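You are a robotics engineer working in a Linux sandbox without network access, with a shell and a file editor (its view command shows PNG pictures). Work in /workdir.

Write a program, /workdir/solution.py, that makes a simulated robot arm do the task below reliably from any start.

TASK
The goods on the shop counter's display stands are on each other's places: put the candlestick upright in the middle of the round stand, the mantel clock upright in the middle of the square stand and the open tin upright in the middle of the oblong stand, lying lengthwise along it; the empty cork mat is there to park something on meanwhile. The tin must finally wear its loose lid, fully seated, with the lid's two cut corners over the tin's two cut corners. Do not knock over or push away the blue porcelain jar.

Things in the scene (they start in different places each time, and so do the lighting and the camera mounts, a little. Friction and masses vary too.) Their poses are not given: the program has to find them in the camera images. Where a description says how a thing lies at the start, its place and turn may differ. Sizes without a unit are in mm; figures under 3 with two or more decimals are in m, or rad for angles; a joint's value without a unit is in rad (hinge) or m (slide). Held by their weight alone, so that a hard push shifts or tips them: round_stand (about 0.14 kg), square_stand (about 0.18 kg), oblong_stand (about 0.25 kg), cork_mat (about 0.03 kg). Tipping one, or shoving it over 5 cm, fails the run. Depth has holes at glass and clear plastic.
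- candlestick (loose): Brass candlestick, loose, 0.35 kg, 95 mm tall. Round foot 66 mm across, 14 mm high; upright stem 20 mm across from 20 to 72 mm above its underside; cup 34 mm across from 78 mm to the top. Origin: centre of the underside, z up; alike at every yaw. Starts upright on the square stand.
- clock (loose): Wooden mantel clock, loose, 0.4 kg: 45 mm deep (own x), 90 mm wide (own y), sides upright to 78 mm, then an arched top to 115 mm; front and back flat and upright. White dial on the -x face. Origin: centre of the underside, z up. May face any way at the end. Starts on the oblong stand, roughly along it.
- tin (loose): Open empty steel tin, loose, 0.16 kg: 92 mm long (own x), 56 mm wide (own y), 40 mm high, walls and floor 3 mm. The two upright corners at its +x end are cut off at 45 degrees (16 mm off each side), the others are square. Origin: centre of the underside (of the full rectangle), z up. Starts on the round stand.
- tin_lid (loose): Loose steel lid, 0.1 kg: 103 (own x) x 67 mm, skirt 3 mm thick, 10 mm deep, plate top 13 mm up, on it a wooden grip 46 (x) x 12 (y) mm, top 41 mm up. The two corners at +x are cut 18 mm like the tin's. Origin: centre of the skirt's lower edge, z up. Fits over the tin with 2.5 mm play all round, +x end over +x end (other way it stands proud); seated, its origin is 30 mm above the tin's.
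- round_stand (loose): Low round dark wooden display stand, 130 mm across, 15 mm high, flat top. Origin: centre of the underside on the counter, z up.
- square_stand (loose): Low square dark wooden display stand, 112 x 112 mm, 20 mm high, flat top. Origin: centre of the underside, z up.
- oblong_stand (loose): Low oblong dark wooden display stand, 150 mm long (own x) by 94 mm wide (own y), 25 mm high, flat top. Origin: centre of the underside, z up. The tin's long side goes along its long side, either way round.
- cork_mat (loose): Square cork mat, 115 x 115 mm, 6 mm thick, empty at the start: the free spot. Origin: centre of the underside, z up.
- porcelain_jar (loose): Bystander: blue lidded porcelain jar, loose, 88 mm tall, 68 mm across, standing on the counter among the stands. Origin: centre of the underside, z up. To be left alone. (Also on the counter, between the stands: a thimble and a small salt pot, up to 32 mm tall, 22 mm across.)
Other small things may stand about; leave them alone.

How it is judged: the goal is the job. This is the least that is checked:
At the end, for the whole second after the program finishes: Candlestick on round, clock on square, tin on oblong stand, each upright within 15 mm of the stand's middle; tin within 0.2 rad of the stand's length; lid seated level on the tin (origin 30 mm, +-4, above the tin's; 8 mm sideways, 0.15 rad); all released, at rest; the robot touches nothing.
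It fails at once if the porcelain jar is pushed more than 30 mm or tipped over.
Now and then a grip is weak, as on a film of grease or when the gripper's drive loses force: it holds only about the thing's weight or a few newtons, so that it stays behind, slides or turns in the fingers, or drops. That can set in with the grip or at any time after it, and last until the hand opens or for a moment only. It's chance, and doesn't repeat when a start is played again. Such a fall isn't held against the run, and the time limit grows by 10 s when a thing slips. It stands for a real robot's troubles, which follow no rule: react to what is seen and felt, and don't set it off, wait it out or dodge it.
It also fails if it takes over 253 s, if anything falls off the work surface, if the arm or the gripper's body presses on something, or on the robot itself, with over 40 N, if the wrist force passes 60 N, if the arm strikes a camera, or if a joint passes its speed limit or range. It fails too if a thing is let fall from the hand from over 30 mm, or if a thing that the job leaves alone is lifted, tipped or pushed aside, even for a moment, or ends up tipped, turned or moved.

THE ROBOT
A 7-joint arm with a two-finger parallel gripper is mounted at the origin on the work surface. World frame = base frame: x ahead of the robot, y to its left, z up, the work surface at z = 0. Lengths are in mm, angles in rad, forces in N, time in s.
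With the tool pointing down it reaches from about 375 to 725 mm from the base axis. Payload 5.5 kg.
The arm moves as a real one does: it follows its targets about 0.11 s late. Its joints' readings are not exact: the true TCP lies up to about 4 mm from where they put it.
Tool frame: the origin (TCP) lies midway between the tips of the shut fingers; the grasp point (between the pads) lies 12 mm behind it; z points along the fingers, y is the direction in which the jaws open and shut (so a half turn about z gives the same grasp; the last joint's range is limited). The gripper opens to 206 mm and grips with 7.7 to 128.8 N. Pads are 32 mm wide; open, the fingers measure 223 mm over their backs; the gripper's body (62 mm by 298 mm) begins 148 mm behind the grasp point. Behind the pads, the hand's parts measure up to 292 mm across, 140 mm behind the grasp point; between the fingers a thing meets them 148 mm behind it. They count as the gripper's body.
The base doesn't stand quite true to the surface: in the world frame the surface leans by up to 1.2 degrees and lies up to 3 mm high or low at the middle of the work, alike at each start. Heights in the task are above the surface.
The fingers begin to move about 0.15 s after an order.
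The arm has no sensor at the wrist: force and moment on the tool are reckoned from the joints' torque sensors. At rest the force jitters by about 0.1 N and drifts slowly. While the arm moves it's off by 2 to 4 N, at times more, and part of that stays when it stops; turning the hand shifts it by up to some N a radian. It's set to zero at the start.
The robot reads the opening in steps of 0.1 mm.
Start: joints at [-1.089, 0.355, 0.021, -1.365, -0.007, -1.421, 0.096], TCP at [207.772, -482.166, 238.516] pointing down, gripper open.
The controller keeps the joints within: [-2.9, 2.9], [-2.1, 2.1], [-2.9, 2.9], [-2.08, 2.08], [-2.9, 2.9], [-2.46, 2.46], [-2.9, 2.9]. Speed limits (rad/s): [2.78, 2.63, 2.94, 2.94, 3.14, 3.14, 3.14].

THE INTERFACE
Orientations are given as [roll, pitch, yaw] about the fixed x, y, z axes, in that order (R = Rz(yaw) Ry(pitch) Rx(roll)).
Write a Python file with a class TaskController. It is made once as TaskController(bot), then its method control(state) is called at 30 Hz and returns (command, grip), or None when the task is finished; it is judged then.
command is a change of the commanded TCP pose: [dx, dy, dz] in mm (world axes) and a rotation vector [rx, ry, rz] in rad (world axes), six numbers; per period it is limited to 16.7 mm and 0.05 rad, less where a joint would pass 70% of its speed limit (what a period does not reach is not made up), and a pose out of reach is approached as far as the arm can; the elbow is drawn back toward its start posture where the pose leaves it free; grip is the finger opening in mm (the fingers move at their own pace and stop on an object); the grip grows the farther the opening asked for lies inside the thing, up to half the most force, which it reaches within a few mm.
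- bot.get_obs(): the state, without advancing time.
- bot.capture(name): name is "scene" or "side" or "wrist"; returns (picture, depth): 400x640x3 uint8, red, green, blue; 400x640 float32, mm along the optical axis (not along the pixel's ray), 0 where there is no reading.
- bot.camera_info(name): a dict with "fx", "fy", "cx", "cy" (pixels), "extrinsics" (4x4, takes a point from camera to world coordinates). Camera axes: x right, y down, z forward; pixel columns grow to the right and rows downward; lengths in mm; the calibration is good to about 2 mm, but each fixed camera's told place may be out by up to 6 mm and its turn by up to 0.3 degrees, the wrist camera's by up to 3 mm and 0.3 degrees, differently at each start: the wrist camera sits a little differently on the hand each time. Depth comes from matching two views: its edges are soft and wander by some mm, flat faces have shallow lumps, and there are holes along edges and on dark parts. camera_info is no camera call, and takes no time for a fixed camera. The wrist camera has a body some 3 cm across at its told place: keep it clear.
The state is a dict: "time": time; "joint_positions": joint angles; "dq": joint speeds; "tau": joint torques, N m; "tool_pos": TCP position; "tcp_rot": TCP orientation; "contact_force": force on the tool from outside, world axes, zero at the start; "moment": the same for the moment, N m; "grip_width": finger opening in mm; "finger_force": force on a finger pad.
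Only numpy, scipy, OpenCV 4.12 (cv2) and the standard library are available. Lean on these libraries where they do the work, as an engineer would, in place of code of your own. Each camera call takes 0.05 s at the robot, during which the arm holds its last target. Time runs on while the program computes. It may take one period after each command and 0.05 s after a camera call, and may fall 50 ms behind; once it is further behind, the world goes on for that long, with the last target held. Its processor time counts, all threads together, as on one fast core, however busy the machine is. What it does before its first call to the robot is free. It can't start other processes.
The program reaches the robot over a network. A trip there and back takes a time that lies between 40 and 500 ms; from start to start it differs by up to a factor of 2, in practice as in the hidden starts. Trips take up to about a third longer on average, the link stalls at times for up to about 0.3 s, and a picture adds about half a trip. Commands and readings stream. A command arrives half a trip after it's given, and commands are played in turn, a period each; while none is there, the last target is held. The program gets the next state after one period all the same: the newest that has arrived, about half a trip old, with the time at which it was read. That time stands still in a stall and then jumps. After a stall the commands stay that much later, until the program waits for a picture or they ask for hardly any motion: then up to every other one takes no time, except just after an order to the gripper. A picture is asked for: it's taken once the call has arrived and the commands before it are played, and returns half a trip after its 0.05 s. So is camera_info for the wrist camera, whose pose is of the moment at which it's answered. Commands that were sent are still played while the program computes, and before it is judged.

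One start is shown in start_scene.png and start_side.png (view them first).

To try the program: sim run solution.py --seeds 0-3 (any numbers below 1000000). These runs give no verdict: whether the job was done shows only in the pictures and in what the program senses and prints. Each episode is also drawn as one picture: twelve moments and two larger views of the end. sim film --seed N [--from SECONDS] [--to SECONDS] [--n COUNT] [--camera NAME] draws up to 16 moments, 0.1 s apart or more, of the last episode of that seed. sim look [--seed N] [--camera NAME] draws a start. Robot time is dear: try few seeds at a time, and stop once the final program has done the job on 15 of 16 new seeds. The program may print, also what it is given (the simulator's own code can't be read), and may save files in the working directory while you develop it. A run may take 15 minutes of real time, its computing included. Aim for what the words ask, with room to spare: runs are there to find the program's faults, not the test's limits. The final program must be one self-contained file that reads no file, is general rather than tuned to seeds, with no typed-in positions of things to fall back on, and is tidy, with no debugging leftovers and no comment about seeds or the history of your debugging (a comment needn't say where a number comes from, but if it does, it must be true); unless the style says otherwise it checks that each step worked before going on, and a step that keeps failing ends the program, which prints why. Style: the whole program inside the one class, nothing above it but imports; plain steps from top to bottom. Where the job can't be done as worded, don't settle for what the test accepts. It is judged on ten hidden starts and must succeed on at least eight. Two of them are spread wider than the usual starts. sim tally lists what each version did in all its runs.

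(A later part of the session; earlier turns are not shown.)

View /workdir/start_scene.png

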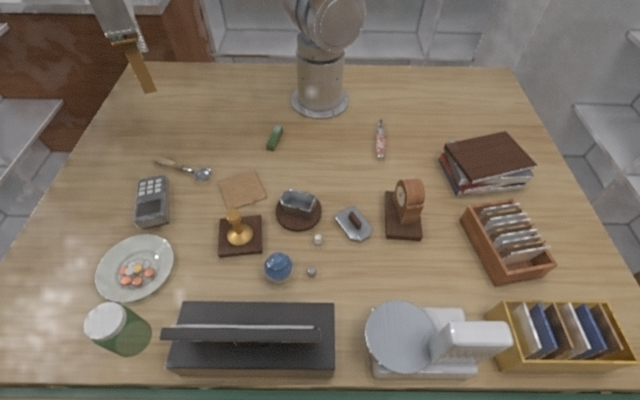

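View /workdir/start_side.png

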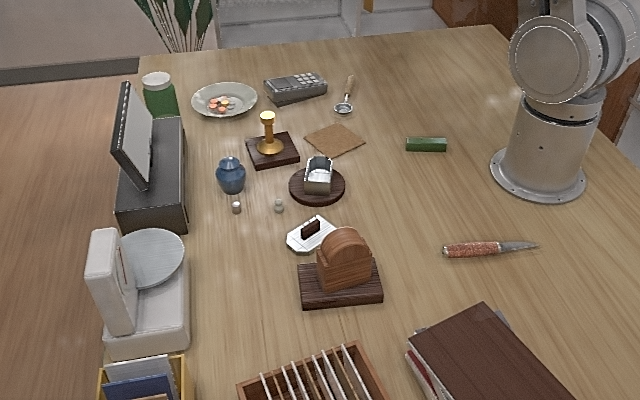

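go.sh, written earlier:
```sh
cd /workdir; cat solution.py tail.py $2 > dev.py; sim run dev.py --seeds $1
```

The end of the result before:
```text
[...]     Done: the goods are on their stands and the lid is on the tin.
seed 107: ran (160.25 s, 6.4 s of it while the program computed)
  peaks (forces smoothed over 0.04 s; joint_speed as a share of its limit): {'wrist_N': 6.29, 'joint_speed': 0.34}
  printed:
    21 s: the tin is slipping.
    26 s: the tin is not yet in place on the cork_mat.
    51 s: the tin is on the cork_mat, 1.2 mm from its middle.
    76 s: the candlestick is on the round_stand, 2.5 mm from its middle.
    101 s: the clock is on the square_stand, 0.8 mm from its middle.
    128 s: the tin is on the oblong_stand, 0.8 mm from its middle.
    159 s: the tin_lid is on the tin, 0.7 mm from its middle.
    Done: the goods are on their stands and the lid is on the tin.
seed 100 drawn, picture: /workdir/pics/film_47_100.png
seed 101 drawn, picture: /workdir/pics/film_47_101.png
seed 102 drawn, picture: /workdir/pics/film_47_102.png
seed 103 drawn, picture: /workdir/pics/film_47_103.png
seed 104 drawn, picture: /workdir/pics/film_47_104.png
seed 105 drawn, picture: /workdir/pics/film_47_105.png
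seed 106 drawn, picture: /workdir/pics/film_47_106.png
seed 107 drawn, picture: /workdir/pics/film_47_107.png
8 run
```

```bash
cd /workdir; sim run solution.py --seeds 108-115 | grep -vE "is on the (cork|round|square|oblong)"; cat > mo.py <<'E'
import cv2,numpy as np,glob
for o,rg in (('m.png',range(100,108)),('m2.png',range(108,116))):
    T=[]
    for s in rg:
        im=cv2.imread(sorted(glob.glob(f'pics/film_*_{s}.png'))[-1])
        a=cv2.resize(im[60:170,60:230],(340,220),interpolation=2);b=cv2.resize(im[510:620,960:1130],(340,220),interpolation=2)
        t=np.hstack([np.vstack([a,b]),im[680:1120,150:450],im[680:1120,700:1050]]);cv2.putText(t,str(s),(5,25),0,.8,(0,255,255),2);T.append(t)
    cv2.imwrite(o,np.vstack([np.hstack(T[i:i+2]) for i in range(0,8,2)]))
E
python3 mo.py
```

View /workdir/m.png

View /workdir/m2.png

```text
seed 108: ran (134.63 s, 3.84 s of it while the program computed)
  peaks (forces smoothed over 0.04 s; joint_speed as a share of its limit): {'wrist_N': 5.53, 'joint_speed': 0.39}
  printed:
    133 s: the tin_lid is on the tin, 1.8 mm from its middle.
    Done: the goods are on their stands and the lid is on the tin.
seed 109: ran (155.1 s, 5.5 s of it while the program computed)
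  peaks (forces smoothed over 0.04 s; joint_speed as a share of its limit): {'wrist_N': 5.73, 'joint_speed': 0.34}
  printed:
    98 s: the tin is slipping.
    100 s: the tin is slipping.
    106 s: the tin is not yet in place on the oblong_stand.
    154 s: the tin_lid is on the tin, 1.8 mm from its middle.
    Done: the goods are on their stands and the lid is on the tin.
seed 110: ran (136.44 s, 5.72 s of it while the program computed)
  peaks (forces smoothed over 0.04 s; joint_speed as a share of its limit): {'wrist_N': 12.88, 'joint_speed': 0.35}
  printed:
    135 s: the tin_lid is on the tin, 0.9 mm from its middle.
    Done: the goods are on their stands and the lid is on the tin.
seed 111: ran (155.32 s, 5.17 s of it while the program computed)
  peaks (forces smoothed over 0.04 s; joint_speed as a share of its limit): {'wrist_N': 6.08, 'joint_speed': 0.39}
  printed:
    154 s: the tin_lid is on the tin, 0.4 mm from its middle.
    Done: the goods are on their stands and the lid is on the tin.
seed 112: ran (122.92 s, 4.33 s of it while the program computed)
  peaks (forces smoothed over 0.04 s; joint_speed as a share of its limit): {'wrist_N': 19.34, 'joint_speed': 0.31}
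  printed:
    121 s: the tin_lid is on the tin, 1.7 mm from its middle.
    Done: the goods are on their stands and the lid is on the tin.
seed 113: ran (154.07 s, 4.26 s of it while the program computed)
  peaks (forces smoothed over 0.04 s; joint_speed as a share of its limit): {'wrist_N': 21.2, 'joint_speed': 0.32}
  printed:
    49 s: no firm hold on the candlestick.
    53 s: the candlestick is not yet in place on the round_stand.
    153 s: the tin_lid is on the tin, 0.8 mm from its middle.
    Done: the goods are on their stands and the lid is on the tin.
seed 114: ran (140.19 s, 4.23 s of it while the program computed)
  peaks (forces smoothed over 0.04 s; joint_speed as a share of its limit): {'wrist_N': 6.1, 'joint_speed': 0.38}
  printed:
    139 s: the tin_lid is on the tin, 0.5 mm from its middle.
    Done: the goods are on their stands and the lid is on the tin.
seed 115: ran (132.28 s, 4.44 s of it while the program computed)
  peaks (forces smoothed over 0.04 s; joint_speed as a share of its limit): {'wrist_N': 25.4, 'joint_speed': 0.33}
  printed:
    131 s: the tin_lid is on the tin, 1.0 mm from its middle.
    Done: the goods are on their stands and the lid is on the tin.
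seed 108 drawn, picture: /workdir/pics/film_55_108.png
seed 109 drawn, picture: /workdir/pics/film_55_109.png
seed 110 drawn, picture: /workdir/pics/film_55_110.png
seed 111 drawn, picture: /workdir/pics/film_55_111.png
seed 112 drawn, picture: /workdir/pics/film_55_112.png
seed 113 drawn, picture: /workdir/pics/film_55_113.png
seed 114 drawn, picture: /workdir/pics/film_55_114.png
seed 115 drawn, picture: /workdir/pics/film_55_115.png
8 run
```

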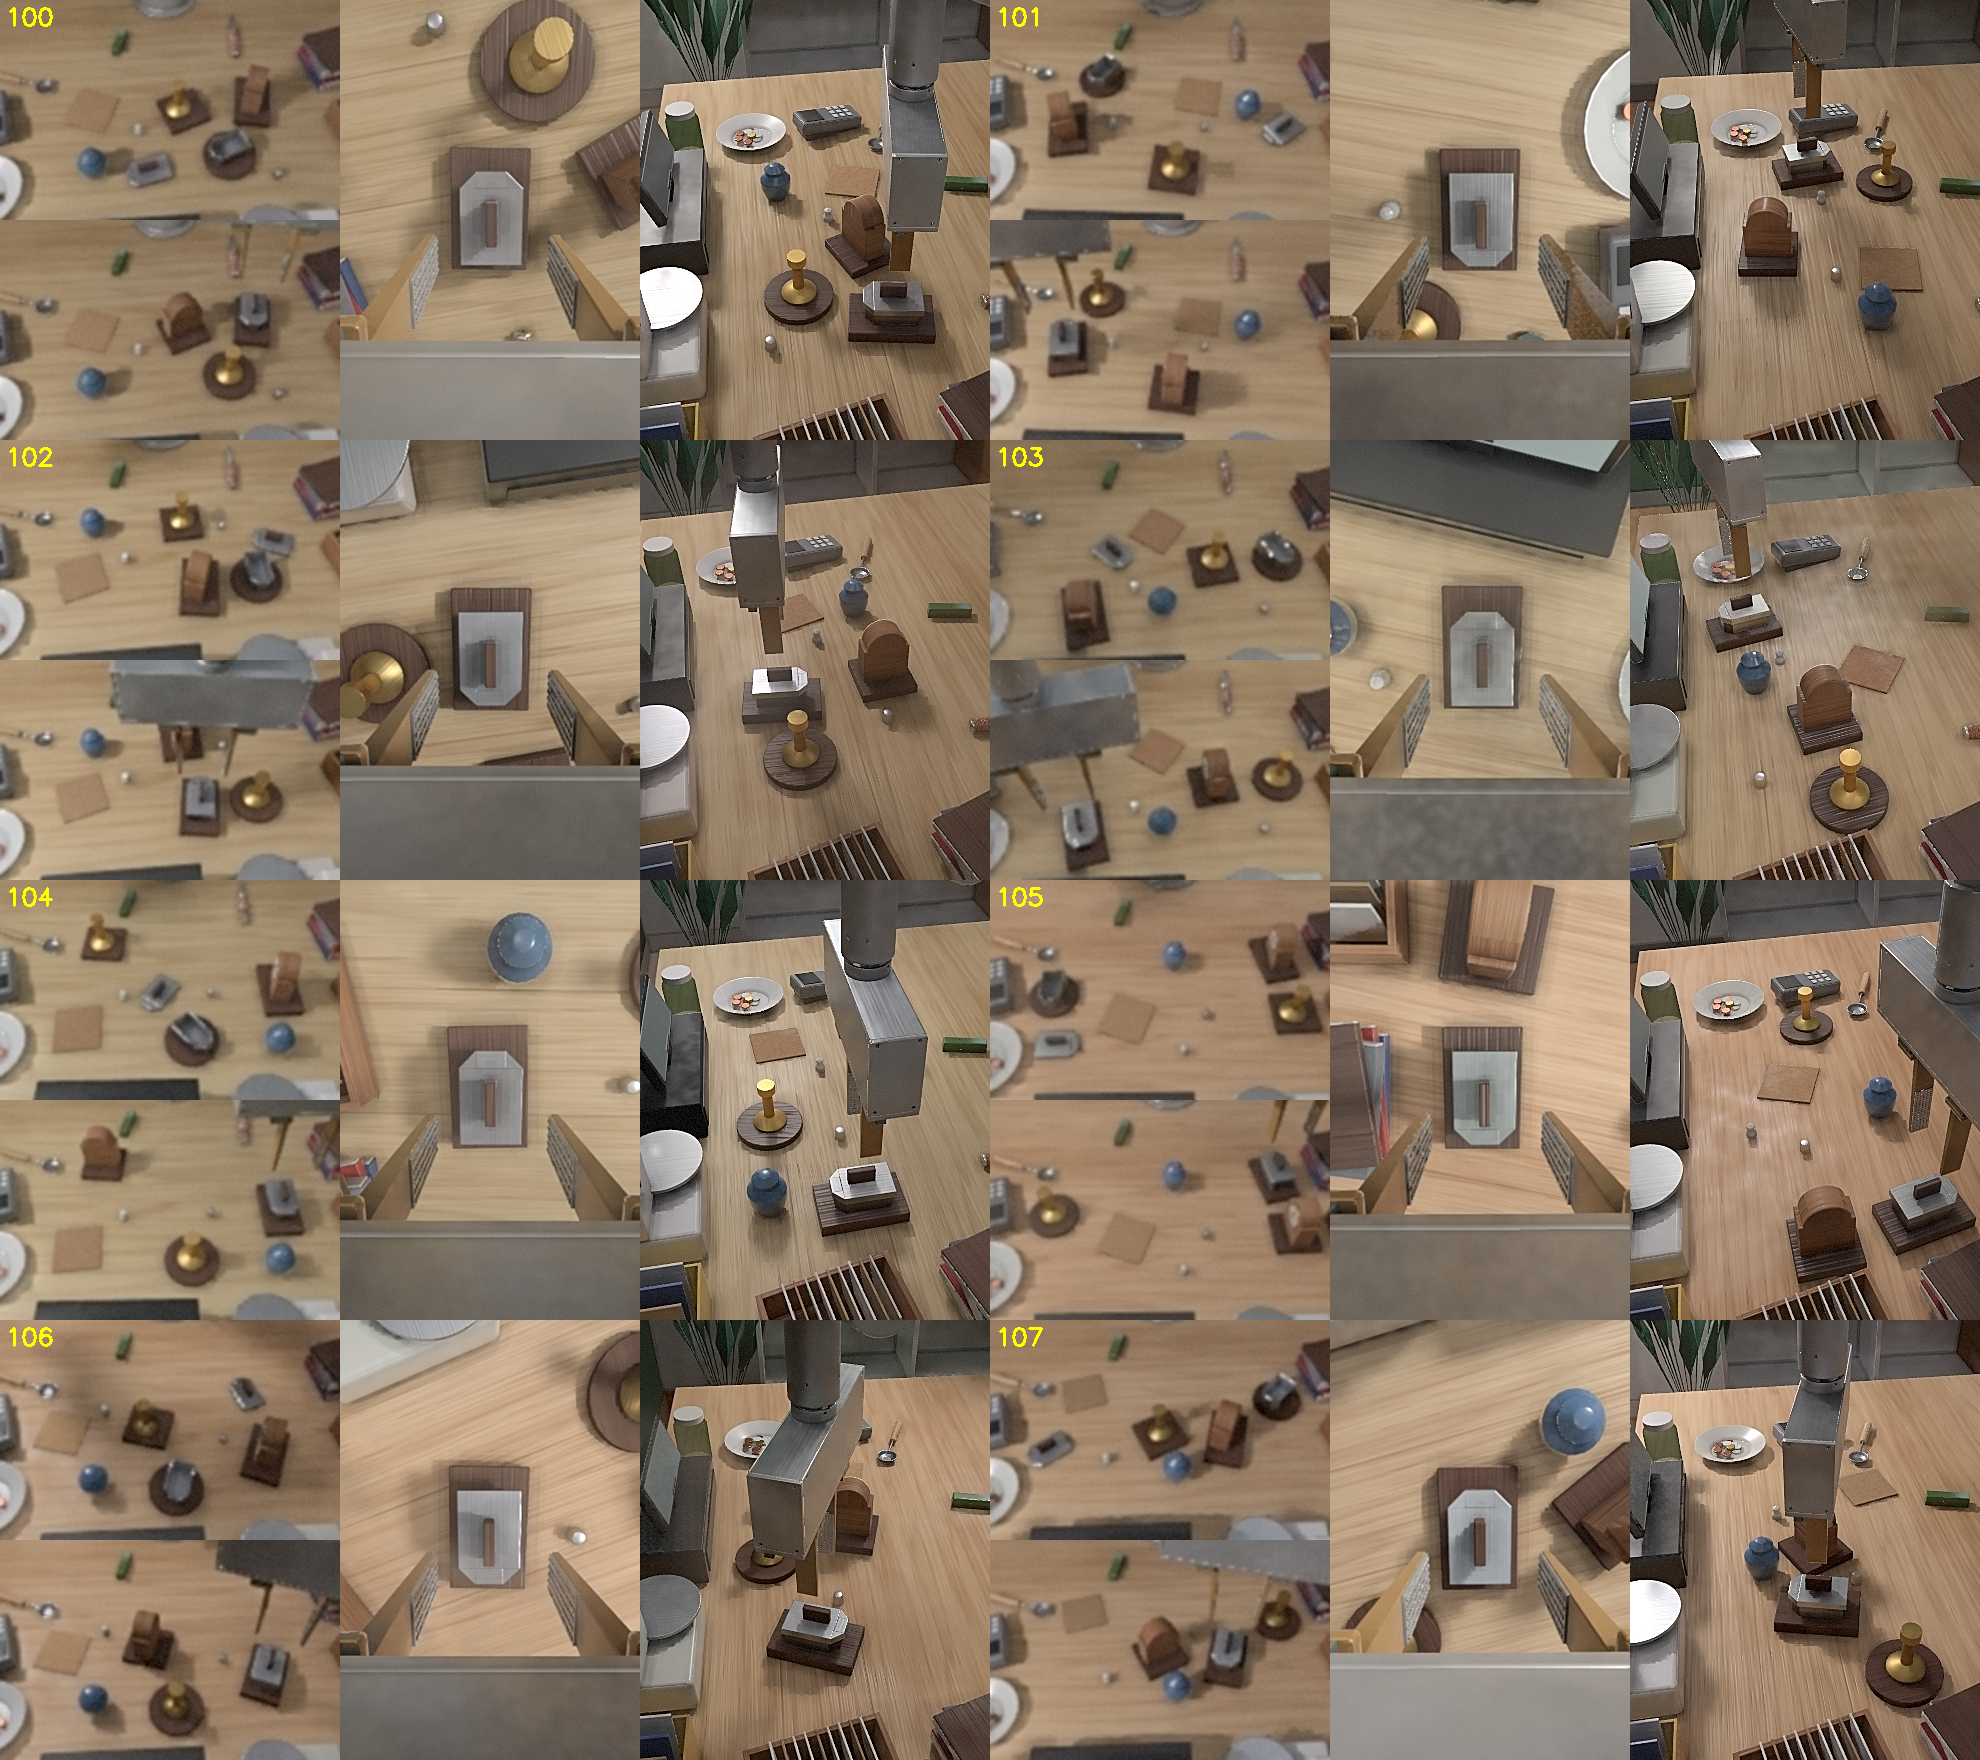

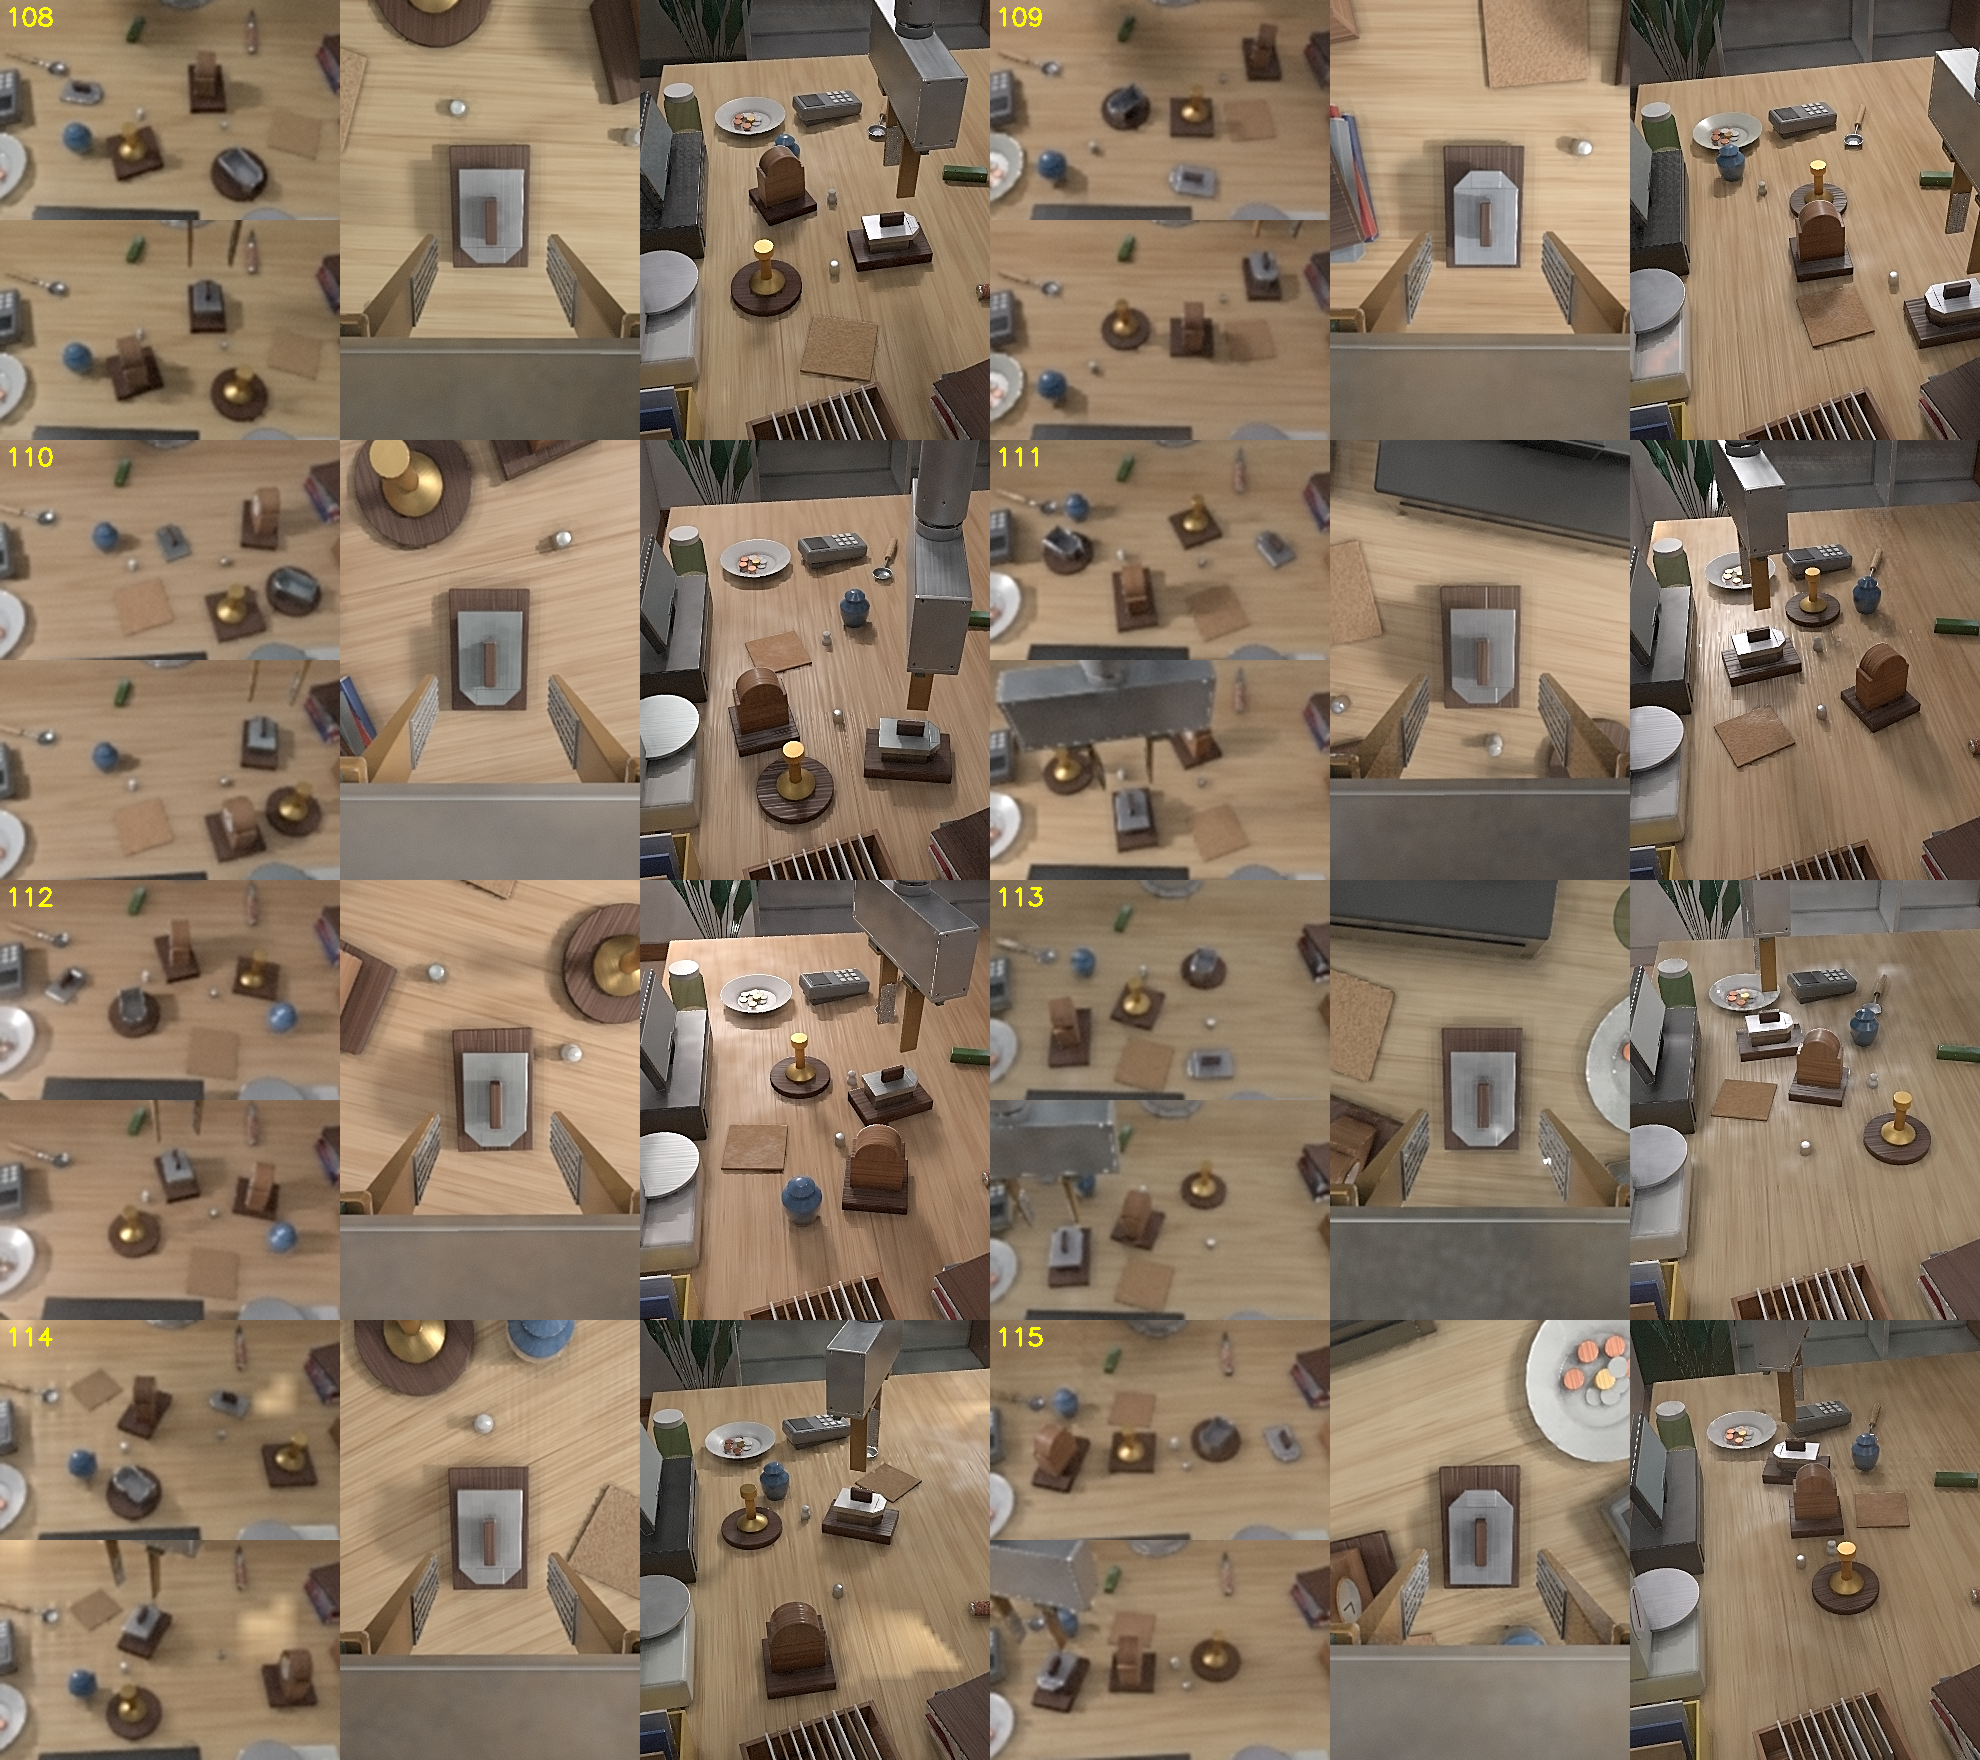

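```bash
cd /workdir; sim tally | tail -30; rm -rf d __pycache__ x?.py dev.py tail.py ed.py off*.py dbg.py probe.py pk.py pl.py pv.py rc.py mo.py lib.py go.sh m.png m2.png; grep -nE "open\(|pickle|seed|agreement" solution.py; ls; wc -l solution.py
```

```text
versions 1-5: 8 runs
version 6, dev.py: 4 runs, on seeds 2-5; peak wrist force 53 N, highest fall 0 mm, largest shift of a thing to be left alone 0 mm
version 7, dev.py: 1 runs, on seeds 3; peak wrist force 54 N, highest fall 0 mm, largest shift of a thing to be left alone 0 mm
version 8, dev.py: 6 runs, on seeds 5-10; peak wrist force 34 N, highest fall 0 mm, largest shift of a thing to be left alone 0 mm
version 9, dev.py: 4 runs, on seeds 11-14; peak wrist force 60 N, highest fall 26 mm, largest shift of a thing to be left alone 0 mm
version 10, dev.py: 4 runs, on seeds 11-14; peak wrist force 15 N, highest fall 12 mm, largest shift of a thing to be left alone 2 mm
version 11, dev.py: 2 runs, on seeds 11-12; peak wrist force 6 N, highest fall 9 mm, largest shift of a thing to be left alone 0 mm
version 12, dev.py: 2 runs, on seeds 11-12; peak wrist force 6 N, highest fall 9 mm, largest shift of a thing to be left alone 0 mm
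version 13, dev.py: 2 runs, on seeds 11-12; peak wrist force 13 N, highest fall 0 mm, largest shift of a thing to be left alone 0 mm
version 14, dev.py: 2 runs, on seeds 11-12; peak wrist force 14 N, highest fall 1 mm, largest shift of a thing to be left alone 0 mm
version 15, dev.py: 2 runs, on seeds 11-12; peak wrist force 16 N, highest fall 5 mm, largest shift of a thing to be left alone 0 mm
version 16, dev.py: 2 runs, on seeds 13-14; peak wrist force 22 N, highest fall 0 mm, largest shift of a thing to be left alone 0 mm
version 17, solution.py as it stands: 16 runs, on seeds 100-115; peak wrist force 25 N, highest fall 0 mm, largest shift of a thing to be left alone 0 mm
pics
solution.py
start_scene.png
start_side.png
787 solution.py
```

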